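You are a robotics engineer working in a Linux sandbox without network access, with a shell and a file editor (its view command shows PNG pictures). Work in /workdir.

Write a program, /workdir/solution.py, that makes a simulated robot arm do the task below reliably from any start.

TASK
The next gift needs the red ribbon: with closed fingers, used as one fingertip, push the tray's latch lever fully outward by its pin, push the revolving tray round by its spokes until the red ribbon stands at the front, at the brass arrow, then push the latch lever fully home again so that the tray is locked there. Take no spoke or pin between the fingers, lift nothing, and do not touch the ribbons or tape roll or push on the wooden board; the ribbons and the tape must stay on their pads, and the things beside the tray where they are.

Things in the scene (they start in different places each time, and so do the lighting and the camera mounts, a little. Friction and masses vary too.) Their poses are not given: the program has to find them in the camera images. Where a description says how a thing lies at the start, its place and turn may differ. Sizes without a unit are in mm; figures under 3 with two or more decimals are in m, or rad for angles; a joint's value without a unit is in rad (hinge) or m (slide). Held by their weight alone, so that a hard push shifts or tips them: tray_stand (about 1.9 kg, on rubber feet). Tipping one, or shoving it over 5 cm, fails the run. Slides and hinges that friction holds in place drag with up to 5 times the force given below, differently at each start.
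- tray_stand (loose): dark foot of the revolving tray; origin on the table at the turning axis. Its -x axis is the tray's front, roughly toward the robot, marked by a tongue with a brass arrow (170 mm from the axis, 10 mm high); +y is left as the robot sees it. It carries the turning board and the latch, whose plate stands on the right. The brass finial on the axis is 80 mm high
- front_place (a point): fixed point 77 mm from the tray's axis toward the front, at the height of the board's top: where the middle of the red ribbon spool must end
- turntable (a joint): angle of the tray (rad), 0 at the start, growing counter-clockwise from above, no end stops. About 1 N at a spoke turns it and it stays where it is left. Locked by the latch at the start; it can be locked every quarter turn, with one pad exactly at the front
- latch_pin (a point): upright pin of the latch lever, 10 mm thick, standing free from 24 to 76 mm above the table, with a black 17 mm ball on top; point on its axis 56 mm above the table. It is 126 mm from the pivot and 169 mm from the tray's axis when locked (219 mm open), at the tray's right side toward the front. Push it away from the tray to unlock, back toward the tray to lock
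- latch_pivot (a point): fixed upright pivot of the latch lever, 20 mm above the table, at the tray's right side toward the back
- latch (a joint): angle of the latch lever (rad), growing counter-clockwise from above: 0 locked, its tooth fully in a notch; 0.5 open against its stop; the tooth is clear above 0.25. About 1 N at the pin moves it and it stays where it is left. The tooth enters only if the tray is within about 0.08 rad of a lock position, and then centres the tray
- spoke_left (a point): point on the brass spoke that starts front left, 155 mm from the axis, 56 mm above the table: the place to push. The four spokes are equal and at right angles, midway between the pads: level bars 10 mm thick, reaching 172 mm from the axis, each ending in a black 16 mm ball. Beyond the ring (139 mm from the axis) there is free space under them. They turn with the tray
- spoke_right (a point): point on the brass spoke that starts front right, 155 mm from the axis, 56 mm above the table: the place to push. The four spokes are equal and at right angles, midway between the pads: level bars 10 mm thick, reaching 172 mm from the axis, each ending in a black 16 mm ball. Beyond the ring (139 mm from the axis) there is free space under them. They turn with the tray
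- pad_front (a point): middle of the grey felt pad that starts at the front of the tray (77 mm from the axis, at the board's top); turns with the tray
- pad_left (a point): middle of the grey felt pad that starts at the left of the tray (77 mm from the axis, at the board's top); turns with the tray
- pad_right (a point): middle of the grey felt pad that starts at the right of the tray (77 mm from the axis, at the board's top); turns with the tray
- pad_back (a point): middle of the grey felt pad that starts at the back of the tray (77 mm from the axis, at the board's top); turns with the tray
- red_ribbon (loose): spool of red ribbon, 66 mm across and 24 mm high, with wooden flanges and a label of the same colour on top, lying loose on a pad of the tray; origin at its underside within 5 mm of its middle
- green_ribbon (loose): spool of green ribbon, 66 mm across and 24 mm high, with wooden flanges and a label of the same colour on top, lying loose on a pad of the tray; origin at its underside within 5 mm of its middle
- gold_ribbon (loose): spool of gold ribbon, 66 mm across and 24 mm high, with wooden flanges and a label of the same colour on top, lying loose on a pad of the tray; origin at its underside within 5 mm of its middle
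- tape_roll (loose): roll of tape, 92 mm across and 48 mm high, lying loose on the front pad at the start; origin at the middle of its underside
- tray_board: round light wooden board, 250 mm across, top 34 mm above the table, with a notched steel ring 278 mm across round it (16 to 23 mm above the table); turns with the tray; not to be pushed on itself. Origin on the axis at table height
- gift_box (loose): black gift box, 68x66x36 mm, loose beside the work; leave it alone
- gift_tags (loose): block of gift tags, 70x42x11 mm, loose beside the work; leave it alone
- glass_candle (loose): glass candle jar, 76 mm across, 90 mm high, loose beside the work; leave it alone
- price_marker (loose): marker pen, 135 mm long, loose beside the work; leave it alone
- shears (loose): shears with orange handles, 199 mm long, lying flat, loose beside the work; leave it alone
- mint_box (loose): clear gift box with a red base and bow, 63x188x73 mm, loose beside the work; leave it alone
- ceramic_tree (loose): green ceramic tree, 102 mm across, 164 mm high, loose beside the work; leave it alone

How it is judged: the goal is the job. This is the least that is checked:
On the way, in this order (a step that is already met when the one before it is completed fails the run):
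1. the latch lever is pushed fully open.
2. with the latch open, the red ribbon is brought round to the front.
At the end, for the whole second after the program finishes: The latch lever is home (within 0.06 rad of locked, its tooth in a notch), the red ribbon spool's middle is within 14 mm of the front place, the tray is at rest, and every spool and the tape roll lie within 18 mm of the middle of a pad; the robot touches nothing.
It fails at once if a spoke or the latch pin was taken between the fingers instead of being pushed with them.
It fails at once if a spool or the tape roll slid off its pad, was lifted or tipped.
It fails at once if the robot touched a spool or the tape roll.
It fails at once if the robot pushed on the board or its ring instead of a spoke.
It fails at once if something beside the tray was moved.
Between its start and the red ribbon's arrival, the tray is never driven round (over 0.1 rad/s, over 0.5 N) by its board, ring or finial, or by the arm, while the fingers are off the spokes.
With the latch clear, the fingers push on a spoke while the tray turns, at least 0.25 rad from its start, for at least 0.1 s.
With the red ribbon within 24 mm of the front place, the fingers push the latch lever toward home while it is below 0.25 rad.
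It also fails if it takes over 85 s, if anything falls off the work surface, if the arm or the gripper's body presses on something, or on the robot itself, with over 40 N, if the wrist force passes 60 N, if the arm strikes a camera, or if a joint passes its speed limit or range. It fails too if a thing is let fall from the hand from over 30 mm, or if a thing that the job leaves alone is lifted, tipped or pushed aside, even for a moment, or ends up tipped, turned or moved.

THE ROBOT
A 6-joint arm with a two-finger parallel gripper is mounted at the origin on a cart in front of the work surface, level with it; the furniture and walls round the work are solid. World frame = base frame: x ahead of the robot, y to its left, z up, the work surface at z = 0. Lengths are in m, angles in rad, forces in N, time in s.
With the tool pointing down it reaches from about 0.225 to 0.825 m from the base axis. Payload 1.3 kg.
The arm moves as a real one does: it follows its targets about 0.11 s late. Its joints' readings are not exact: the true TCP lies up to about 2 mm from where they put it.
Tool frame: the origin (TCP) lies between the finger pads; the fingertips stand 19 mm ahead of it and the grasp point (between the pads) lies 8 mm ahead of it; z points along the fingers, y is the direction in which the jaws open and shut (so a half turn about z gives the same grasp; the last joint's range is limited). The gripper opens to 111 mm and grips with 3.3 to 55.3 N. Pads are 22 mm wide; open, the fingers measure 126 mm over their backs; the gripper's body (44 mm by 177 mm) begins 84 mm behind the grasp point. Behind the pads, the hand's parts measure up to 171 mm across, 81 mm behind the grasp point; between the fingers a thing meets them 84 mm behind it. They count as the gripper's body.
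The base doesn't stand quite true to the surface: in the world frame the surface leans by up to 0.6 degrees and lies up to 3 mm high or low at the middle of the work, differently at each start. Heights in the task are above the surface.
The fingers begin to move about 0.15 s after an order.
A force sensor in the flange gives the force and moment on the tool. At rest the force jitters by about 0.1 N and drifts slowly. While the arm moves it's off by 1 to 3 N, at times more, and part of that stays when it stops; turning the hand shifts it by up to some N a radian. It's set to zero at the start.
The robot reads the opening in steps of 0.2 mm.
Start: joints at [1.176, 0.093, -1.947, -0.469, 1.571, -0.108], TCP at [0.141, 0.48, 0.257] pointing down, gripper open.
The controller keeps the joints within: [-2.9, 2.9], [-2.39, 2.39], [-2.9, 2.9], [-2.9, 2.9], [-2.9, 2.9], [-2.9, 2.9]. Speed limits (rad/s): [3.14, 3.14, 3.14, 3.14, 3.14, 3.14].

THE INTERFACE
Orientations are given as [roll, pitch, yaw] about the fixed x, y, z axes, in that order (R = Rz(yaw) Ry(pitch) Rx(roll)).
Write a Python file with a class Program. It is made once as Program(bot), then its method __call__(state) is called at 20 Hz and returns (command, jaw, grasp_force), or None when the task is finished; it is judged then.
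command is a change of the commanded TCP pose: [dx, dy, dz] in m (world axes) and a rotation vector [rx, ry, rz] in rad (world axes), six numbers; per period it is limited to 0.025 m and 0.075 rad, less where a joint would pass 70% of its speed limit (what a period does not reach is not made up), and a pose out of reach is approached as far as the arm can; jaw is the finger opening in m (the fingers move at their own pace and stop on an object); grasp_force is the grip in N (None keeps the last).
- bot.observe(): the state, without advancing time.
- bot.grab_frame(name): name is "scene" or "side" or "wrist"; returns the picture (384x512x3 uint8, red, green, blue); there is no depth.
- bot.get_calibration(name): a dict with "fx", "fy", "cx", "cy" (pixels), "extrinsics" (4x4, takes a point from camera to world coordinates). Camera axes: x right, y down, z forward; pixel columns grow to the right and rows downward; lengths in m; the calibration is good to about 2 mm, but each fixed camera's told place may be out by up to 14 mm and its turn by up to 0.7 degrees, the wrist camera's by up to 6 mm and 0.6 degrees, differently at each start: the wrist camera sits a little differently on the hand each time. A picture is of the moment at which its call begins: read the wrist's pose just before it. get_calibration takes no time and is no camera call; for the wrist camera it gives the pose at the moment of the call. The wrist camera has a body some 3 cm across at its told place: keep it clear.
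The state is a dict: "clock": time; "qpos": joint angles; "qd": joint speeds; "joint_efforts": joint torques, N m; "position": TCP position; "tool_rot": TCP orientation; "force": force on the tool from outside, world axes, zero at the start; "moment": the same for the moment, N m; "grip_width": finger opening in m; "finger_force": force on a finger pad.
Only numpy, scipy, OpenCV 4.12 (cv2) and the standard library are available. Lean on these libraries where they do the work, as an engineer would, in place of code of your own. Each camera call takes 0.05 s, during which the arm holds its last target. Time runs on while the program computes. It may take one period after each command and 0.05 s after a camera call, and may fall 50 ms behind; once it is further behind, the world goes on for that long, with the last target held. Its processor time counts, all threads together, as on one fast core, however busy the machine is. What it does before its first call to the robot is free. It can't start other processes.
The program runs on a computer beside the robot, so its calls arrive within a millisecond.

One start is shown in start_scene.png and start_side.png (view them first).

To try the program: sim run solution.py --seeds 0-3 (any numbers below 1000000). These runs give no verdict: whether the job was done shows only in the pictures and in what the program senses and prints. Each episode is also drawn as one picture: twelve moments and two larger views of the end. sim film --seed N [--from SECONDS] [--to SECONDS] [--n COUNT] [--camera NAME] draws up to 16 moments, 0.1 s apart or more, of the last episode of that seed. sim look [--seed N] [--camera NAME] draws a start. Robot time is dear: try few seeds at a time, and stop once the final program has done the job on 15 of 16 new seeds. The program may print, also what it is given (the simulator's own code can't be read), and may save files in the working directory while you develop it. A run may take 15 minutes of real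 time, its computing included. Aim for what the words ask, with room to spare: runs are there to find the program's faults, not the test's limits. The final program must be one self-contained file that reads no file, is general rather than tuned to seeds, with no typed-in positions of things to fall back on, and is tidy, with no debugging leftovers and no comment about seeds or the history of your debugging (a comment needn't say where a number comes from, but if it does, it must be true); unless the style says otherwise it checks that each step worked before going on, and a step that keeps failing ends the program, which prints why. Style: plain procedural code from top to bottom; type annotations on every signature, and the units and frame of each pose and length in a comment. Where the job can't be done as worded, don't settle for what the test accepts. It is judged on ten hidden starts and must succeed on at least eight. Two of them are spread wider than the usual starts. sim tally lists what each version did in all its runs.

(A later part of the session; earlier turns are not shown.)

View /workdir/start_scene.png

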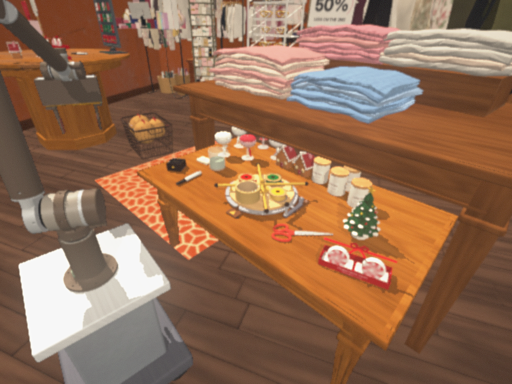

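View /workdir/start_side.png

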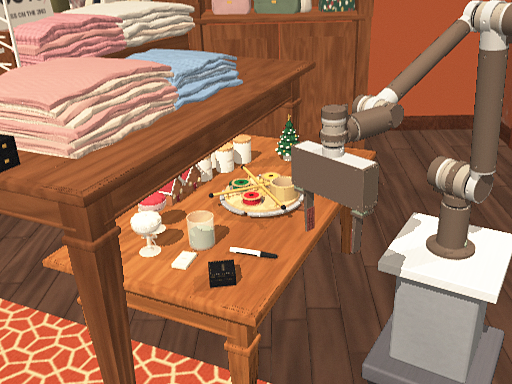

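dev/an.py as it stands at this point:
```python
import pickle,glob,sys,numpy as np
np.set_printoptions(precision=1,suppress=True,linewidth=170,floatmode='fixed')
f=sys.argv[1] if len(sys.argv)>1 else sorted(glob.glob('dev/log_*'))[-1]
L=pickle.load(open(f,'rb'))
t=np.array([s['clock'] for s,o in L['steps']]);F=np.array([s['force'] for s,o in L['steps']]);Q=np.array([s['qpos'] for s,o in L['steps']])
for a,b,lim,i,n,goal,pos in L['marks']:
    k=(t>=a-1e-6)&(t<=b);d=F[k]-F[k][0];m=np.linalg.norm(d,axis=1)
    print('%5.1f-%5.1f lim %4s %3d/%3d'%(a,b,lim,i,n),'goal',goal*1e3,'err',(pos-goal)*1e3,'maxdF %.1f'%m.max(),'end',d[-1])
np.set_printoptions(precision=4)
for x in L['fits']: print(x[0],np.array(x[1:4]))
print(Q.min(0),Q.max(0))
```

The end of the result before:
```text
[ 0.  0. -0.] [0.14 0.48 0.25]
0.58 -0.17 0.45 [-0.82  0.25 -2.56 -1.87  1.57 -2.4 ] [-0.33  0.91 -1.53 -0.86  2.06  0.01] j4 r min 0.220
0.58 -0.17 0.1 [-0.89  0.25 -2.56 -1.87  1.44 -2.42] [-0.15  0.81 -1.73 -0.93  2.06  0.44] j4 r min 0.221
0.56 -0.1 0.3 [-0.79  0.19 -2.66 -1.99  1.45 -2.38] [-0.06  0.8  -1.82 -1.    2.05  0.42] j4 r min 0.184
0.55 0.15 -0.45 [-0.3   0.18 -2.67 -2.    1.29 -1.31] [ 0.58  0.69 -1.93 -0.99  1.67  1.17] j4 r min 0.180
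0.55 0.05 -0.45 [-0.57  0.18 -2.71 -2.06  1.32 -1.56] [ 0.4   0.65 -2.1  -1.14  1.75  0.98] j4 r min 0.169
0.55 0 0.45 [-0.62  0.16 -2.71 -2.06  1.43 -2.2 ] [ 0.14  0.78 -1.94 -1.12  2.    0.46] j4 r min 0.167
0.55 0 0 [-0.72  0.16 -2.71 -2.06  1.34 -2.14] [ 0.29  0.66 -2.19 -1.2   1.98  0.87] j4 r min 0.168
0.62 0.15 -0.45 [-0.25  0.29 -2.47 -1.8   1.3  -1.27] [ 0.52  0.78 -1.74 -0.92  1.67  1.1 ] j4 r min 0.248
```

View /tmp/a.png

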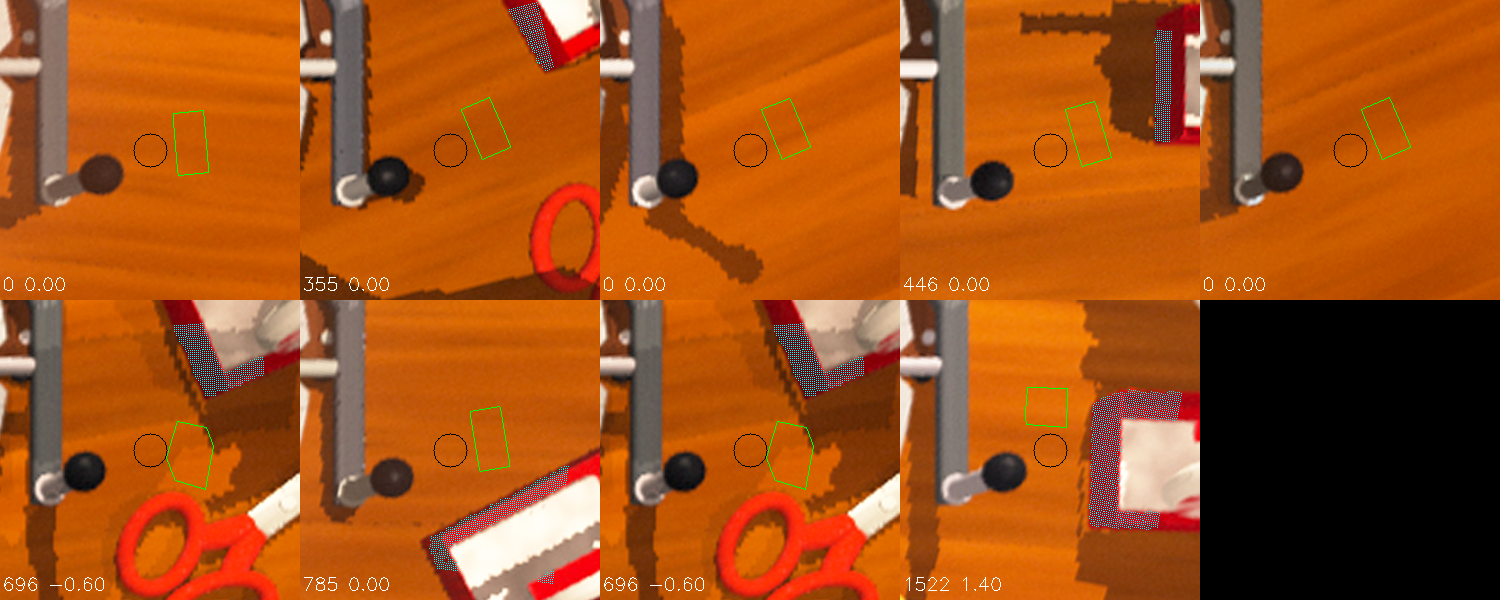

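```bash
cd /workdir; sed -i 's/^PIN_SIDES = .*/PIN_SIDES = (-1.4, -1.0, -1.6, -1.8, -0.5, -0.05)   # bearings from the pin (rad), best first/' solution.py; cat solution.py dev/tail.py > dev/logged.py; sim run dev/logged.py --seeds 162,25; sim tally | tail -2;  for f in $(ls dev/log_* | tail -2); do echo $f; python3 dev/an.py $f | tail -14; done; sim film --seed 162 --from 49 --to 55 --n 12 --camera wrist
```

```text
seed 162: ran (59.18 s, 0.72 s of it while the program computed)
  peaks (forces smoothed over 0.04 s; joint_speed as a share of its limit): {'wrist_N': 10.01, 'joint_speed': 0.6}
  printed:
    tray at [ 0.588 -0.103 -0.001] m, yaw 0.18 rad; the red ribbon is -3.14 rad from the front
    latch pushed to 0.500 rad
    tray turned, -1.558 rad to go
    tray turned, 0.015 rad to go
    box points 1522 twist 1.40
    latch pushed to -0.003 rad
    done: the tray is locked, the red ribbon 3.8 mm from the front place
    dev/log_1799216281418.pkl
seed 25: ran (46.76 s, 0.56 s of it while the program computed)
  peaks (forces smoothed over 0.04 s; joint_speed as a share of its limit): {'wrist_N': 8.78, 'joint_speed': 0.64}
  printed:
    tray at [ 0.588 -0.135  0.001] m, yaw -0.07 rad; the red ribbon is 1.57 rad from the front
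    latch pushed to 0.493 rad
    tray turned, -0.000 rad to go
    box points 696 twist 0.20
    latch pushed to -0.007 rad
    done: the tray is locked, the red ribbon 4.4 mm from the front place
    dev/log_1799216270471.pkl
seed 25 drawn, picture: /workdir/pics/film_16_25.png
seed 162 drawn, picture: /workdir/pics/film_16_162.png
2 run
version 7, dev/logged.py: 2 runs, on seeds 25,162; peak wrist force 10 N, highest fall 0 mm, largest shift of a thing to be left alone 0 mm
The program as it stands hasn't run.
dev/log_1799216270471.pkl
 31.1- 33.1 lim 30.0  36/ 36 goal [485.7 -62.6 259.6] err [0.0 1.7 0.0] maxdF 2.6 end [ 0.5 -0.2 -0.1]
 33.8- 35.6 lim 30.0  31/ 31 goal [ 511.6 -375.6  148.8] err [-3.4 -4.4  0.6] maxdF 2.7 end [-0.5 -0.4  0.5]
 36.1- 37.4 lim  8.0  21/ 21 goal [ 544.9 -365.3   76.8] err [ 0.1 -0.2  0.4] maxdF 1.5 end [-0.0  0.1  0.5]
 37.4- 38.1 lim 16.0   9/  9 goal [ 542.6 -360.9   76.4] err [ 0.8 -1.1 -0.8] maxdF 2.4 end [ 0.9 -1.9  1.3]
 38.1- 40.9 lim 16.0  51/ 51 goal [ 517.0 -307.5   75.2] err [ 0.1 -0.1  0.3] maxdF 3.4 end [ 1.5  0.3 -1.7]
 40.9- 41.6 lim  3.0   9/ 41 goal [ 516.4 -303.2   75.2] err [ 0.2 -2.2  0.4] maxdF 6.5 end [ 4.2 -3.8 -2.8]
 41.6- 42.4 lim 30.0  10/ 10 goal [ 520.2 -316.5   75.2] err [-0.1  0.9  1.1] maxdF 9.0 end [-6.3  5.5  2.6]
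 42.4- 43.3 lim 30.0  13/ 13 goal [ 486.9 -326.8  147.2] err [ 0.4 -0.6 -1.1] maxdF 3.0 end [ 0.1 -0.5 -0.5]
 43.3- 44.8 lim 30.0  25/ 25 goal [485.7 -62.5 259.6] err [-1.1  2.9 -1.1] maxdF 2.3 end [0.3 0.3 0.0]
[ 0.5880 -0.1350  0.0011] [-0.0750  0.7834 -0.0034]
[ 0.5880 -0.1352  0.0010] [-0.0749  0.7835  0.4929]
[ 0.5880 -0.1351  0.0009] [-0.0749  0.7858  0.4931]
[ 0.5881 -0.1352  0.0010] [-0.0750  0.7860 -0.0066]
[-0.8551 -0.2456 -2.5296 -1.8599  1.2749 -1.3935] [ 1.1764  0.7201 -1.8711 -0.4585  2.0641  0.5593]
dev/log_1799216281418.pkl
 44.4- 48.1 lim 30.0  69/ 69 goal [ 566.0 -331.2  151.9] err [-0.3 -0.4  0.0] maxdF 6.1 end [-4.6  2.5 -1.5]
 48.6- 49.9 lim  8.0  21/ 21 goal [ 606.0 -318.8   83.7] err [ 0.1 -0.0  0.4] maxdF 1.2 end [ 0.1 -0.0  0.1]
 49.9- 50.6 lim 16.0   9/  9 goal [ 601.7 -319.2   81.1] err [2.3 1.2 1.9] maxdF 2.9 end [ 2.6 -1.1 -0.0]
 50.6- 53.5 lim 16.0  52/ 52 goal [ 557.9 -288.7   73.1] err [0.8 0.1 1.7] maxdF 8.6 end [ 0.3 -2.7  3.8]
 53.5- 54.0 lim  3.0   5/ 41 goal [ 556.8 -286.2   73.1] err [ 1.3 -1.4  1.4] maxdF 6.9 end [ 5.9 -3.1 -2.0]
 54.0- 54.7 lim 30.0   9/  9 goal [ 560.4 -297.8   73.1] err [0.5 2.8 0.8] maxdF 8.5 end [-5.1  5.9  0.1]
 54.7- 55.6 lim 30.0  13/ 13 goal [ 520.5 -310.2  141.3] err [ 1.0  0.7 -1.3] maxdF 2.0 end [ 0.5 -0.3 -0.6]
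 55.6- 57.2 lim 30.0  26/ 26 goal [485.8 -30.5 259.6] err [-1.3  1.8 -1.1] maxdF 3.5 end [ 0.8 -1.6  0.1]
[ 0.5882 -0.1032 -0.0005] [ 0.1809  0.7833 -0.0015]
[ 0.5879 -0.1033 -0.0005] [0.1807 0.7842 0.5000]
[ 0.5881 -0.1031 -0.0005] [0.1802 0.7730 0.4993]
[ 0.5881 -0.1031 -0.0005] [0.1799 0.7705 0.4979]
[ 0.5882 -0.1035 -0.0007] [ 0.1804  0.7718 -0.0026]
[-0.7852 -0.1908 -2.5504 -1.8890  1.2392 -2.3770] [ 1.1789  0.7796 -1.8247 -0.4595  2.0679  0.6566]
picture: /workdir/pics/part_2_162.png
```

View /workdir/pics/part_2_162.png

```bash
cd /workdir; cat solution.py; awk 'length>100' solution.py
```

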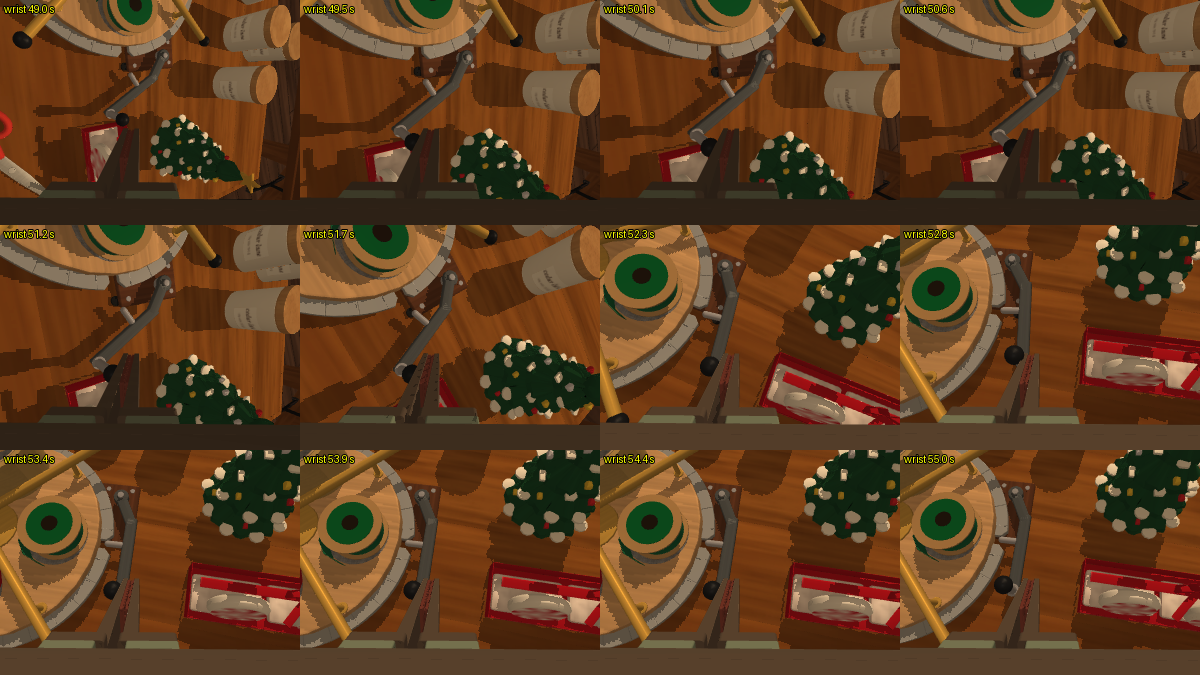

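```text
"""Unlatch the revolving tray, turn the red ribbon to the front and latch it again.

Units: metres, radians, newtons and seconds, unless a comment says otherwise.
Frames:
  world   the robot's base: x ahead, y left, z up.
  stand   origin on the table at the tray's axis, -x to the brass arrow, z up.
  tool    origin at the TCP, z along the fingers, y across the backs of the fingers.
  camera  x right, y down, z forward.
A bearing is an angle about the stand's z axis, counter-clockwise from its +x axis.
"""
from dataclasses import dataclass
from functools import partial
from typing import Any, Callable, Generator, NamedTuple, Optional

import cv2
import numpy as np
from scipy.optimize import least_squares
from scipy.spatial.distance import cdist
from scipy.spatial.transform import Rotation

# The tray's shape (m, stand frame; heights above the table).
RING_RADII = (0.124, 0.142)             # the steel that shows round the board
RING_HEIGHT = 0.022
LABEL_RADII = (0.009, 0.024)            # a spool's coloured label, round its hole
LABEL_HEIGHT = 0.059
PAD_RADIUS = 0.077
SPOKE_LENGTH = 0.172                    # from the axis to the middle of the ball
SPOKE_HEIGHT = 0.056
SPOKE_RADIUS = 0.005
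SPOKE_BALL_RADIUS = 0.008
PIN_BALL_RADIUS = 0.0085
PIVOT = np.array([0.065, -0.139, 0.0])
PIVOT_TO_BALL = np.array([-0.125, -0.019, 0.0675])  # with the latch home
LATCH_HOME, LATCH_OPEN = 0.0, 0.5       # lever angles (rad)
FRONT = np.pi                           # bearing of the brass arrow (rad)
QUARTER = np.pi / 2
BOX_HEIGHT = 0.073                      # the mint box, which may stand close to the latch

# The closed fingers (m, tool frame).
TIP_AHEAD = 0.019                       # fingertip beyond the TCP, along z
FINGER_HALF_WIDTH = 0.010               # along x, where they touch
FINGER_HALF_THICKNESS = 0.0075          # along y, where they touch
SPOKE_DEPTH = 0.021                     # from where they touch a spoke to the fingertip
PIN_DEPTH = 0.012                       # from where they touch the pin's ball to the fingertip
GRIP = 20.0                             # N, keeps them shut

# The hand leans back and turns only so far, to keep clear of the higher table
# that overhangs the tray and of the tall things behind the latch (rad).
SPOKE_LEAN, SPOKE_MAX_YAW = 0.3, 0.6
LATCH_MAX_YAW = 0.3
# At the latch it leans less when the stand's yaw brings the pin near the robot,
# where the elbow would otherwise fold almost to its limit.
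STAND_YAWS, LATCH_LEANS = (-0.3, 0.15), (0.35, 0.55)
# Where the mint box is in the way, the fingers start on another side of the open pin.
PIN_SIDES = (-1.4, -1.0, -1.6, -1.8, -0.5, -0.05)   # bearings from the pin (rad), best first
MAX_TWIST = 1.4                         # rad, keeps the last joint within its range
BOX_ROOM = 0.008                        # m between the fingers and the box is enough
VIEW_LEAN = 0.5
SURVEY_YAWS = (-0.7, 0.0, 0.7)
CHECK_YAWS = (-0.5, -0.1, -0.8)
VIEW_DISTANCE = 0.38                    # m, from the wrist camera to its aim point
VIEW_SHORT = 0.045                      # m, aim point short of the tray's axis

# Motion.
PERIOD = 0.05                           # s
SETTLE_TIME = 0.2                       # s, for the arm to catch up with its target
REST_TIME = 0.5                         # s more, for it to come to rest there
ARRIVAL_TOLERANCE = 0.008               # m
PUSH_RADIUS = 0.152                     # m from the tray's axis, on a spoke
GAP = 0.012                             # m beside a spoke or pin, going down and up
TIGHT_GAP = 0.005                       # m outside the pin, where other things may stand
LIFT = 0.08                             # m back along tool z, clear of the tray
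TRAVEL_SPEED = 0.22                     # m/s, mean over a move
TURN_SPEED = 0.6                        # rad/s of the hand, mean over a move
NEAR_SPEED = 0.07                       # m/s, mean, going down beside a thing
TRAY_SPEED = 0.4                        # rad/s of the tray, mean
LEVER_SPEED = 0.18                      # rad/s of the lever, mean
CREEP_SPEED = 0.07                      # rad/s of the lever, onto its stop
CREEP_BEFORE, CREEP_BEYOND = 0.02, 0.13  # rad each side of where the stop should be
BUMP_FORCE = 8.0                        # N, ends a move that should touch nothing
JAM_FORCE = 16.0                        # N, ends a push
CRASH_FORCE = 30.0                      # N, ends a long move, in which the sensor drifts
STOP_FORCE = 3.0                        # N above the lever's drag: it is at its stop

# What counts as seen, and as done.
MIN_RING_SCORE = 0.2
MIN_LABEL_SCORE = 0.45
MIN_BALL_SCORE = 0.4
MAX_BALL_ERROR = 2.0                    # pixels between a ball and the fitted tray
LATCH_TOLERANCE = 0.03                  # rad
TURN_TOLERANCE = 0.04                   # rad, half of what the latch's tooth catches
RIBBON_TOLERANCE = 0.014                # m from the front place
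LATCH_TRIES = 3
TURN_STROKES = 4

# How far a fit is expected to move from its guess (m and rad, ordered as in `adjusted`).
SURVEY_DOUBT = np.array([0.01, 0.01, 0.003, 0.006, 0.006, 0.1, 0.004, 0.004]
                        + [0.003] * 3 + [0.006] * 3)
CHECK_DOUBT = np.array([0.002, 0.002, 0.0005, 0.001, 0.001, 0.002, 0.1, 0.1] + [0.0] * 6)

Order = tuple[np.ndarray, float, float]  # TCP step (world), jaw (m), grip (N)
Steps = Generator[Order, None, Any]


class StepFailed(Exception):
    """A step of the job cannot be done; the message says why."""


class Pose(NamedTuple):
    position: np.ndarray                # m, world frame
    rotation: Rotation                  # own axes to world axes


class View(NamedTuple):
    image: np.ndarray                   # RGB
    camera: Pose                        # as told by the calibration
    focal: np.ndarray                   # fx, fy (pixels)
    centre: np.ndarray                  # cx, cy (pixels)


class Tray(NamedTuple):
    stand: Pose
    spokes: float                       # bearing of one of the four spokes (rad)
    latch: float                        # lever angle (rad)
    mount: np.ndarray                   # the wrist camera's error: shift (m) and
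                                        # rotation vector (rad), camera frame


@dataclass
class Arm:
    bot: Any
    target: Pose                        # the commanded TCP pose (m, world frame); the
                                        # arm is soft and stays behind it under load


# ---------------------------------------------------------------- geometry

def wrap(angle: float, period: float = 2 * np.pi) -> float:
    """The equivalent angle nearest to zero (rad)."""
    return (angle + period / 2) % period - period / 2


def to_world(frame: Pose, points: np.ndarray) -> np.ndarray:
    """Points (m, ... x 3) from the given frame to the world frame."""
    return points @ frame.rotation.as_matrix().T + frame.position


def to_frame(frame: Pose, points: np.ndarray) -> np.ndarray:
    """Points (m, ... x 3) from the world frame to the given frame."""
    return (points - frame.position) @ frame.rotation.as_matrix()


def heading(frame: Pose) -> float:
    """The frame's yaw in the world frame (rad)."""
    return frame.rotation.as_euler("xyz")[2]


def polar(bearing: np.ndarray | float, radius: float, height: float) -> np.ndarray:
    """Points (m, stand frame) at these bearings (rad), radius and height (m)."""
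    return np.stack(np.broadcast_arrays(
        radius * np.cos(bearing), radius * np.sin(bearing), height), axis=-1)


def level_grid(middle: np.ndarray, reach: float, cell: float) -> np.ndarray:
    """A level square of points (m, world frame), `reach` m each way from `middle`."""
    ticks = np.arange(-round(reach / cell), round(reach / cell) + 1) * cell
    x, y = np.meshgrid(ticks, ticks)
    return middle + np.stack([x, y, np.zeros_like(x)], axis=-1)


def pin_ball(stand: Pose, latch: float) -> np.ndarray:
    """The middle of the pin's ball (m, world frame) at this lever angle (rad)."""
    return to_world(stand, PIVOT + Rotation.from_euler("z", latch).apply(PIVOT_TO_BALL))


def balls(tray: Tray) -> np.ndarray:
    """The four spokes' balls and then the pin's ball (m, world frame)."""
    ends = polar(tray.spokes + QUARTER * np.arange(4), SPOKE_LENGTH, SPOKE_HEIGHT)
    return np.vstack([to_world(tray.stand, ends), pin_ball(tray.stand, tray.latch)])


# ------------------------------------------------------------------ vision

def take_view(bot: Any, name: str) -> View:
    """A picture with its calibration."""
    told = bot.get_calibration(name)
    matrix = np.asarray(told["extrinsics"])
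    camera = Pose(matrix[:3, 3], Rotation.from_matrix(matrix[:3, :3]))
    return View(bot.grab_frame(name), camera,
                np.array([told["fx"], told["fy"]]), np.array([told["cx"], told["cy"]]))


def remounted(view: View, mount: np.ndarray) -> View:
    """The view with its camera moved by the mount's error (m and rad, camera frame)."""
    return view._replace(camera=Pose(to_world(view.camera, mount[:3]),
                                     view.camera.rotation * Rotation.from_rotvec(mount[3:])))


def project(view: View, points: np.ndarray) -> np.ndarray:
    """The pixels (column, row) of points (m, world frame)."""
    local = to_frame(view.camera, points)
    return view.focal * local[..., :2] / np.maximum(local[..., 2:], 1e-3) + view.centre


def sample(view: View, layer: np.ndarray, points: np.ndarray) -> np.ndarray:
    """A picture-sized layer's values at a 2-D array of points (m, world frame)."""
    return cv2.remap(layer.astype(np.float32), project(view, points).astype(np.float32),
                     None, cv2.INTER_LINEAR, borderMode=cv2.BORDER_REPLICATE)


def ring_scores(top: np.ndarray, radii: tuple[float, float], cell: float) -> np.ndarray:
    """How well a ring of these radii (m) fits at each cell (`cell` m) of a top view."""
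    inner, outer = radii
    margin = (outer - inner) * 0.6
    distance = np.linalg.norm(level_grid(np.zeros(3), outer + 2 * margin, cell), axis=-1)
    ring = (distance > inner) & (distance < outer)
    beside = np.abs(np.maximum(inner - distance, distance - outer) - margin) < margin * 0.7
    return cv2.filter2D(top, -1, ring / ring.sum() - beside / beside.sum(),
                        borderType=cv2.BORDER_CONSTANT)


def steel_scores(view: View, grid: np.ndarray, cell: float) -> np.ndarray:
    """How well the tray's grey ring fits round each point of a grid (m, world frame)."""
    # In any light, steel is a narrow band that is bluer than the wood on both sides.
    blueness = np.log((view.image[..., 2] + 20.0) / (view.image[..., 0] + 20.0))
    width = 2 * round(0.02 / cell) + 1
    bands = cv2.morphologyEx(sample(view, blueness, grid), cv2.MORPH_TOPHAT,
                             cv2.getStructuringElement(cv2.MORPH_ELLIPSE, (width, width)))
    return ring_scores(np.clip(bands / 0.3, 0, 1), RING_RADII, cell)


def find_axis(views: list[View]) -> np.ndarray:
    """The tray's axis, roughly (m, world frame, at the ring), anywhere in reach."""
    cell = 0.004                                                    # m
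    grid = level_grid(np.array([0.5, 0.0, RING_HEIGHT]), 0.6, cell)
    scores = [steel_scores(view, grid, cell) for view in views]
    # The fixed cameras disagree by some centimetres, so their peaks vote loosely.
    slack = np.ones((17, 17), np.uint8)
    votes = np.mean([cv2.dilate(score, slack) for score in scores], axis=0)
    if votes.max() < MIN_RING_SCORE:
        raise StepFailed("the tray's ring is not to be seen")
    near = np.linalg.norm(grid - grid.reshape(-1, 3)[votes.argmax()], axis=-1) < 0.06
    return np.mean([grid[near][score[near].argmax()] for score in scores], axis=0)


def find_red_label(view: View, stand: Pose) -> np.ndarray:
    """The middle of the red spool's label (m, stand frame)."""
    cell = 0.001                                                    # m
    grid = level_grid(to_world(stand, np.array([0, 0, LABEL_HEIGHT])), 0.125, cell)
    red, green, blue = np.moveaxis(view.image.astype(np.float32), -1, 0)
    is_red = (red > 70) & (green < 0.55 * red) & (green - blue < 0.2 * red)
    scores = ring_scores(sample(view, is_red, grid), LABEL_RADII, cell)
    if scores.max() < MIN_LABEL_SCORE:
        raise StepFailed("the red ribbon is not to be seen on the tray")
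    return to_frame(stand, grid.reshape(-1, 3)[scores.argmax()])


def find_box(view: View, stand: Pose) -> np.ndarray:
    """Points (m, world frame) of the mint box's crimson base round the open pin, if any."""
    under_pin = pin_ball(stand, LATCH_OPEN) - [0, 0, PIVOT_TO_BALL[2]]
    grid = level_grid(under_pin, 0.06, 0.001)
    red, green, blue = np.moveaxis(view.image.astype(np.float32), -1, 0)
    is_crimson = (red > 50) & (green < 0.45 * red) & (green - blue < 0.06 * red)
    top = (sample(view, is_crimson, grid) > 0.5).astype(np.uint8)
    return grid[cv2.morphologyEx(top, cv2.MORPH_OPEN, np.ones((3, 3), np.uint8)) > 0]


def ball_scores(view: View, points: np.ndarray, radius: float) -> np.ndarray:
    """How well a dark ball of this radius (m) fits at each point (m, world frame)."""
    brightness = np.log(view.image[..., 0].astype(np.float32) + 25)
    middles = points.reshape(-1, 1, 3)
    sight = middles - view.camera.position
    across = np.cross(sight, view.camera.rotation.apply([0, 1, 0]))
    across /= np.linalg.norm(across, axis=-1, keepdims=True)
    down = np.cross(sight / np.linalg.norm(sight, axis=-1, keepdims=True), across)
    around = np.linspace(0, 2 * np.pi, 24, endpoint=False)[:, None]
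    outline = radius * (np.cos(around) * across + np.sin(around) * down)
    core, inside, outside = (sample(view, brightness, middles + outline * share)
                             for share in (0.5, 0.85, 1.15))
    contrast = np.tanh((outside - np.maximum(core, inside)) / 0.5)
    return contrast.mean(axis=1).reshape(points.shape[:-1])


def find_ball(view: View, guess: np.ndarray, radius: float,
              reach: float) -> Optional[np.ndarray]:
    """The pixel of a ball (`radius` m) within `reach` m of a guess (m, world frame)."""
    for span, cell in ((reach, 0.001), (0.0012, 0.0002)):
        grid = level_grid(guess, span, cell)
        scores = ball_scores(view, grid, radius)
        guess = grid.reshape(-1, 3)[scores.argmax()]
    return project(view, guess) if scores.max() > MIN_BALL_SCORE else None


def find_spokes(view: View, stand: Pose) -> float:
    """The rough bearing (rad) of the spoke in the stand's back left quarter."""
    bearings = np.linspace(0, 2 * np.pi, 720, endpoint=False)
    circles = [polar(bearings, SPOKE_LENGTH + off, SPOKE_HEIGHT)
               for off in np.linspace(-0.009, 0.009, 13)]
    scores = ball_scores(view, to_world(stand, np.array(circles)), SPOKE_BALL_RADIUS)
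    along = cv2.dilate(scores.max(axis=0)[None], np.ones((1, 9), np.uint8))
    return bearings[(along.reshape(4, -1) ** 2).sum(axis=0).argmax()]


def find_latch(view: View, stand: Pose) -> float:
< truncated lines 305-345 >
...if len(fitting) < 3 * len(views) or 4 not in fitting:
        raise StepFailed("too few of the spokes and the latch pin are to be seen")
    return adjusted(guess, scaled * doubt)


def first_guess(view: View, axis: np.ndarray) -> Tray:
    """The locked tray from one wrist view, given its rough axis (m, world frame)."""
    cell = 0.002                                                    # m
    grid = level_grid(axis, 0.22, cell)
    middle = grid.reshape(-1, 3)[steel_scores(view, grid, cell).argmax()]
    origin = np.array([middle[0], middle[1], 0.0])
    # Locked, the spokes stand diagonal to the stand, whose front faces the robot.
    yaw = find_spokes(view, Pose(origin, Rotation.identity())) - QUARTER / 2
    return Tray(Pose(origin, Rotation.from_euler("z", yaw)), QUARTER / 2, LATCH_HOME, np.zeros(6))


# ------------------------------------------------------------------ motion

def hand_pose(bot: Any) -> Pose:
    """The TCP's measured pose (world frame)."""
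    state = bot.observe()
    return Pose(np.array(state["position"]), Rotation.from_euler("xyz", state["tool_rot"]))


def hand_rotation(yaw: float, lean: float) -> Rotation:
    """Fingers down, their tips tilted forward by `lean`, all turned by `yaw` (rad, world)."""
    return Rotation.from_euler("xyz", [np.pi, -lean, yaw])


def step(start: Pose, end: Pose) -> Order:
    """The order that takes the TCP from one pose to the next, fingers shut."""
    turn = (end.rotation * start.rotation.inv()).as_rotvec()
    return np.r_[end.position - start.position, turn], 0.0, GRIP


def eased(duration: float) -> np.ndarray:
    """Shares from 0 to 1, one for each period of a smooth move of `duration` s."""
    t = np.linspace(0, 1, int(max(duration, 0.5) / PERIOD) + 1)[1:]
    return t ** 3 * (10 - 15 * t + 6 * t ** 2)


def hold(duration: float) -> Steps:
    """Keep the target for `duration` s."""
    for _ in range(round(duration / PERIOD)):
        yield np.zeros(6), 0.0, GRIP


def follow(arm: Arm, path: list[Pose], limit: float) -> Steps:
    """Step along a path (world frame) until the force against it has grown by `limit` N.

    Returns the index of the pose reached.
    """
    at_rest = np.array(arm.bot.observe()["force"])
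    for index, pose in enumerate(path):
        advance = pose.position - arm.target.position
        yield step(arm.target, pose)
        arm.target = pose
        if (at_rest - arm.bot.observe()["force"]) @ advance > limit * np.linalg.norm(advance):
            break
    yield from hold(SETTLE_TIME)
    return index


def move(arm: Arm, goal: Pose, speed: float, limit: float) -> Steps:
    """Go straight to a pose (world frame) at `speed` m/s, unless `limit` N stops it.

    Returns whether it got there.
    """
    start = arm.target
    change = step(start, goal)[0]
    shift, turn = change[:3], change[3:]
    duration = max(np.linalg.norm(shift) / speed, np.linalg.norm(turn) / TURN_SPEED)
    path = [Pose(start.position + share * shift,
                 Rotation.from_rotvec(share * turn) * start.rotation)
            for share in eased(duration)]
    return (yield from follow(arm, path, limit)) == len(path) - 1


def travel(arm: Arm, goal: Pose) -> Steps:
    """Go through free space to a pose (world frame), come to rest and check the arrival."""
    for _ in range(3):
        if not (yield from move(arm, goal, TRAVEL_SPEED, CRASH_FORCE)):
            raise StepFailed("the hand met something on its way")
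        yield from hold(REST_TIME)
        measured = hand_pose(arm.bot)
        if np.linalg.norm(measured.position - goal.position) < ARRIVAL_TOLERANCE:
            return
        # At rest and unloaded, the arm stands at its target: count from there.
        yield from hold(REST_TIME)
        arm.target = hand_pose(arm.bot)
    raise StepFailed(f"the hand cannot reach {np.round(goal.position, 3)}")


def lifted(pose: Pose) -> Pose:
    """The pose (world frame) drawn back along the fingers, clear above the tray."""
    return Pose(to_world(pose, np.array([0, 0, -LIFT])), pose.rotation)


def look(arm: Arm, axis: np.ndarray, yaw: float) -> Steps:
    """Return a wrist view of the tray round `axis` (m, world frame), at `yaw` (rad)."""
    hand = hand_pose(arm.bot)
    camera = np.asarray(arm.bot.get_calibration("wrist")["extrinsics"])
    aim_in_tool = to_frame(hand, camera[:3, 3] + VIEW_DISTANCE * camera[:3, 2])
    aim = np.array([axis[0], axis[1], 0]) + polar(yaw, -VIEW_SHORT, SPOKE_HEIGHT)
    rotation = hand_rotation(yaw, VIEW_LEAN)
    yield from travel(arm, Pose(aim - rotation.apply(aim_in_tool), rotation))
    return take_view(arm.bot, "wrist")


# ----------------------------------------------------------------- pushing

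def reaching(point: np.ndarray, rotation: Rotation, depth: float) -> Pose:
    """The TCP pose whose fingers pass through a point (m, world) and end `depth` m beyond."""
    return Pose(point + rotation.apply([0, 0, depth - TIP_AHEAD]), rotation)


def latch_yaw(stand: Pose) -> float:
    """The hand's yaw (rad, world frame) at the latch: along the lever, as far as allowed."""
    lever = to_world(stand, PIVOT) - pin_ball(stand, LATCH_OPEN / 2)
    return np.clip(np.arctan2(lever[1], lever[0]), -LATCH_MAX_YAW, LATCH_MAX_YAW)


def beside_pin(stand: Pose, sense: float, twist: float, latch: float, gap: float) -> Pose:
    """The TCP pose (world frame) with a finger's back `gap` m from the pin's ball.

    `latch` is the lever angle (rad); `sense` is 1 to push it open, -1 to push it home.
    With the lever open the fingers stand `twist` rad counter-clockwise round the pin;
    they come round to their usual side by the time it is nearly home.
    """
    yaw = latch_yaw(stand)
    twist = np.interp(latch, [LATCH_OPEN / 5, LATCH_OPEN], [0.0, twist])
    lean = np.interp(heading(stand), STAND_YAWS, LATCH_LEANS)
    rotation = hand_rotation(yaw, lean) * Rotation.from_euler("z", -twist)
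    aside = rotation.apply([0, sense * (PIN_BALL_RADIUS + FINGER_HALF_THICKNESS + gap), 0])
    # The ball turns with the lever; the finger rolls on it instead of rubbing.
    rolled = polar(yaw + twist, sense * PIN_BALL_RADIUS * (latch - LATCH_OPEN / 2), 0.0)
    return reaching(pin_ball(stand, latch) - aside - rolled, rotation, PIN_DEPTH)


def choose_twist(stand: Pose, box: np.ndarray) -> float:
    """The twist (rad) that keeps the fingers off the box (points, m, world frame)."""
    if len(box) == 0:
        return 0.0
    usual_side = latch_yaw(stand) - QUARTER - heading(stand)
    twists = [0.0] + [min(side - usual_side, MAX_TWIST) for side in PIN_SIDES]
    fingers = np.stack(np.meshgrid(                                 # m, tool frame
        np.linspace(-1, 1, 9) * FINGER_HALF_WIDTH, np.linspace(-1, 1, 7) * FINGER_HALF_THICKNESS,
        np.linspace(-TIP_AHEAD, TIP_AHEAD, 13)), axis=-1).reshape(-1, 3)
    rooms = []
    for twist in twists:
        points = to_world(beside_pin(stand, -1.0, twist, LATCH_OPEN, TIGHT_GAP), fingers)
        low = points[to_frame(stand, points)[:, 2] < BOX_HEIGHT + BOX_ROOM / 2]
        rooms.append(min(cdist(low[:, :2], box[:, :2]).min(), BOX_ROOM))
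    return twists[np.argmax(rooms)]


def beside_spoke(stand: Pose, sense: float, bearing: float, gap: float) -> Pose:
    """The TCP pose (world frame) with the fingers `gap` m from a spoke.

    `bearing` is the spoke's (rad); `sense` is 1 to push it counter-clockwise, else -1.
    """
    yaw = np.clip(wrap(heading(stand) + bearing - FRONT), -SPOKE_MAX_YAW, SPOKE_MAX_YAW)
    rotation = hand_rotation(yaw, SPOKE_LEAN)
    along = stand.rotation.apply(polar(bearing, 1.0, 0.0))
    ahead = stand.rotation.apply(polar(bearing + sense * QUARTER, 1.0, 0.0))
    # The fingers are a bar of oblong section; it meets the spoke along this normal.
    normal = np.cross(along, rotation.apply([0, 0, 1]))
    normal /= np.linalg.norm(normal)
    extent = np.abs(rotation.inv().apply(normal)[:2]) @ [FINGER_HALF_WIDTH, FINGER_HALF_THICKNESS]
    clearance = (SPOKE_RADIUS + extent) / abs(normal @ ahead) + gap
    spot = to_world(stand, polar(bearing, PUSH_RADIUS, SPOKE_HEIGHT))
    return reaching(spot - clearance * ahead, rotation, SPOKE_DEPTH)


def push(arm: Arm, beside: Callable[[float, float], Pose], start: float, end: float,
         speed: float, gap: float) -> Steps:
    """Go down `gap` m from a thing and push it from angle `start` to `end` (rad) at `speed` rad/s.

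    `beside(angle, gap)` gives the TCP pose. Returns the angle reached.
    """
    ready = beside(start, gap)
    yield from travel(arm, lifted(ready))
    if not (yield from move(arm, ready, NEAR_SPEED, BUMP_FORCE)):
        yield from move(arm, lifted(ready), NEAR_SPEED, CRASH_FORCE)
        raise StepFailed("the fingers met something on their way down")
    yield from move(arm, beside(start, 0.0), NEAR_SPEED / 5, JAM_FORCE)
    angles = start + (end - start) * eased(abs(end - start) / speed)
    return angles[(yield from follow(arm, [beside(angle, 0.0) for angle in angles], JAM_FORCE))]


def withdraw(arm: Arm, clear: Pose) -> Steps:
    """Back off to a pose (world frame) beside the thing just pushed, then rise."""
    yield from move(arm, clear, NEAR_SPEED / 3, CRASH_FORCE)
    yield from move(arm, lifted(clear), TRAVEL_SPEED / 2, CRASH_FORCE)


def push_latch(arm: Arm, tray: Tray, goal: float, twist: float, press: float) -> Steps:
    """Push the lever to its stop at angle `goal` (rad), and onto it with `press` N."""
    sense = 1.0 if goal == LATCH_OPEN else -1.0
    beside = partial(beside_pin, tray.stand, sense, twist)
    short = goal - sense * min(CREEP_BEFORE, abs(goal - tray.latch))
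    angle = yield from push(arm, beside, tray.latch, short, LEVER_SPEED,
                            GAP if goal == LATCH_OPEN else TIGHT_GAP)
    if np.isclose(angle, short):
        creep = sense * CREEP_SPEED * PERIOD
        angles = np.arange(short + creep, goal + sense * CREEP_BEYOND, creep)
        angle = angles[(yield from follow(arm, [beside(a, 0.0) for a in angles], press))]
    yield from withdraw(arm, beside(np.clip(angle, LATCH_HOME, LATCH_OPEN), GAP))


def push_spoke(arm: Arm, tray: Tray, turn: float) -> Steps:
    """Turn the tray by `turn` (rad) with the spoke that keeps nearest to the front."""
    start = FRONT - turn / 2 + wrap(tray.spokes + turn / 2 - FRONT, QUARTER)
    beside = partial(beside_spoke, tray.stand, np.sign(turn))
    bearing = yield from push(arm, beside, start, start + turn, TRAY_SPEED, GAP)
    yield from withdraw(arm, beside(bearing, GAP))


# ----------------------------------------------------------------- the job

def survey(arm: Arm) -> Steps:
    """Return the tray, the red label (m, stand frame) and the box's points (m, world frame).

    Views from three sides also give the error of the wrist camera's mount.
    """
    axis = find_axis([take_view(arm.bot, "scene"), take_view(arm.bot, "side")])
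    views = []
    for yaw in SURVEY_YAWS:
        views.append((yield from look(arm, axis, yaw)))
    # Unloaded and at rest, the arm stands at its target; at the start it may not.
    yield from hold(REST_TIME)
    arm.target = hand_pose(arm.bot)
    for view in views:
        try:
            tray = fit_tray(views, first_guess(view, axis), SURVEY_DOUBT, 0.015)
            return (tray, find_red_label(remounted(view, tray.mount), tray.stand),
                    find_box(remounted(views[1], tray.mount), tray.stand))
        except StepFailed as failure:
            print(f"trying another view: {failure}")
    raise StepFailed("the tray cannot be made out in any view")


def inspect(arm: Arm, tray: Tray) -> Steps:
    """Look again; return the tray and the red label (m, stand frame) as they are now."""
    for yaw in CHECK_YAWS:
        view = yield from look(arm, tray.stand.position, yaw)
        true_view = remounted(view, tray.mount)
        guess = tray._replace(spokes=find_spokes(true_view, tray.stand),
                              latch=find_latch(true_view, tray.stand))
        try:
            now = fit_tray([view], guess, CHECK_DOUBT, 0.01)
            return now, find_red_label(true_view, now.stand)
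        except StepFailed as failure:
            print(f"trying another view: {failure}")
    raise StepFailed("the tray can no longer be made out in any view")


def turn_to_front(tray: Tray, label: np.ndarray) -> float:
    """The turn (rad) that brings the pad under the label (m, stand frame) to the front."""
    bearing = np.arctan2(label[1], label[0])
    pad = bearing + wrap(tray.spokes + QUARTER / 2 - bearing, QUARTER)
    return wrap(FRONT - pad)


def set_latch(arm: Arm, tray: Tray, goal: float, twist: float) -> Steps:
    """Push the lever until it is seen at `goal` (rad); return what `inspect` saw."""
    for attempt in range(1, LATCH_TRIES + 1):
        yield from push_latch(arm, tray, goal, twist, attempt * STOP_FORCE)
        tray, label = yield from inspect(arm, tray)
        print(f"latch pushed to {tray.latch:.3f} rad")
        if abs(tray.latch - goal) < LATCH_TOLERANCE:
            return tray, label
    raise StepFailed(f"the latch stays at {tray.latch:.2f} rad and will not go to {goal} rad")


def bring_to_front(arm: Arm, tray: Tray, label: np.ndarray) -> Steps:
    """Turn the tray until the red label (m, stand frame) is seen in front; return the tray."""
    turn = turn_to_front(tray, label)
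    for _ in range(TURN_STROKES):
        # A half turn takes two strokes, so that the hand stays at the tray's front.
        yield from push_spoke(arm, tray, turn / 2 if abs(turn) > 1.15 * QUARTER else turn)
        tray, label = yield from inspect(arm, tray)
        turn = turn_to_front(tray, label)
        print(f"tray turned, {turn:.3f} rad to go")
        if abs(turn) < TURN_TOLERANCE:
            return tray
    raise StepFailed(f"the red ribbon stays {turn:.2f} rad from the front")


def do_job(bot: Any) -> Steps:
    """The whole job, one order for each period."""
    arm = Arm(bot, hand_pose(bot))
    tray, label, box = yield from survey(arm)
    print(f"tray at {np.round(tray.stand.position, 3)} m, yaw {heading(tray.stand):.2f} rad; "
          f"the red ribbon is {turn_to_front(tray, label):.2f} rad from the front")
    tray, label = yield from set_latch(arm, tray, LATCH_OPEN, 0.0)
    tray = yield from bring_to_front(arm, tray, label)
    tray, label = yield from set_latch(arm, tray, LATCH_HOME, choose_twist(tray.stand, box))
    miss = np.linalg.norm(label - polar(FRONT, PAD_RADIUS, LABEL_HEIGHT))
    if miss > RIBBON_TOLERANCE:
        raise StepFailed(f"the tray is locked with the red ribbon {miss * 1000:.0f} mm out")
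    print(f"done: the tray is locked, the red ribbon {miss * 1000:.1f} mm from the front place")


class Program:
    def __init__(self, bot: Any) -> None:
        self.orders = do_job(bot)

    def __call__(self, state: dict) -> Optional[Order]:
        try:
            return next(self.orders, None)
        except StepFailed as failure:
            print(f"stopped: {failure}")
            return None
```

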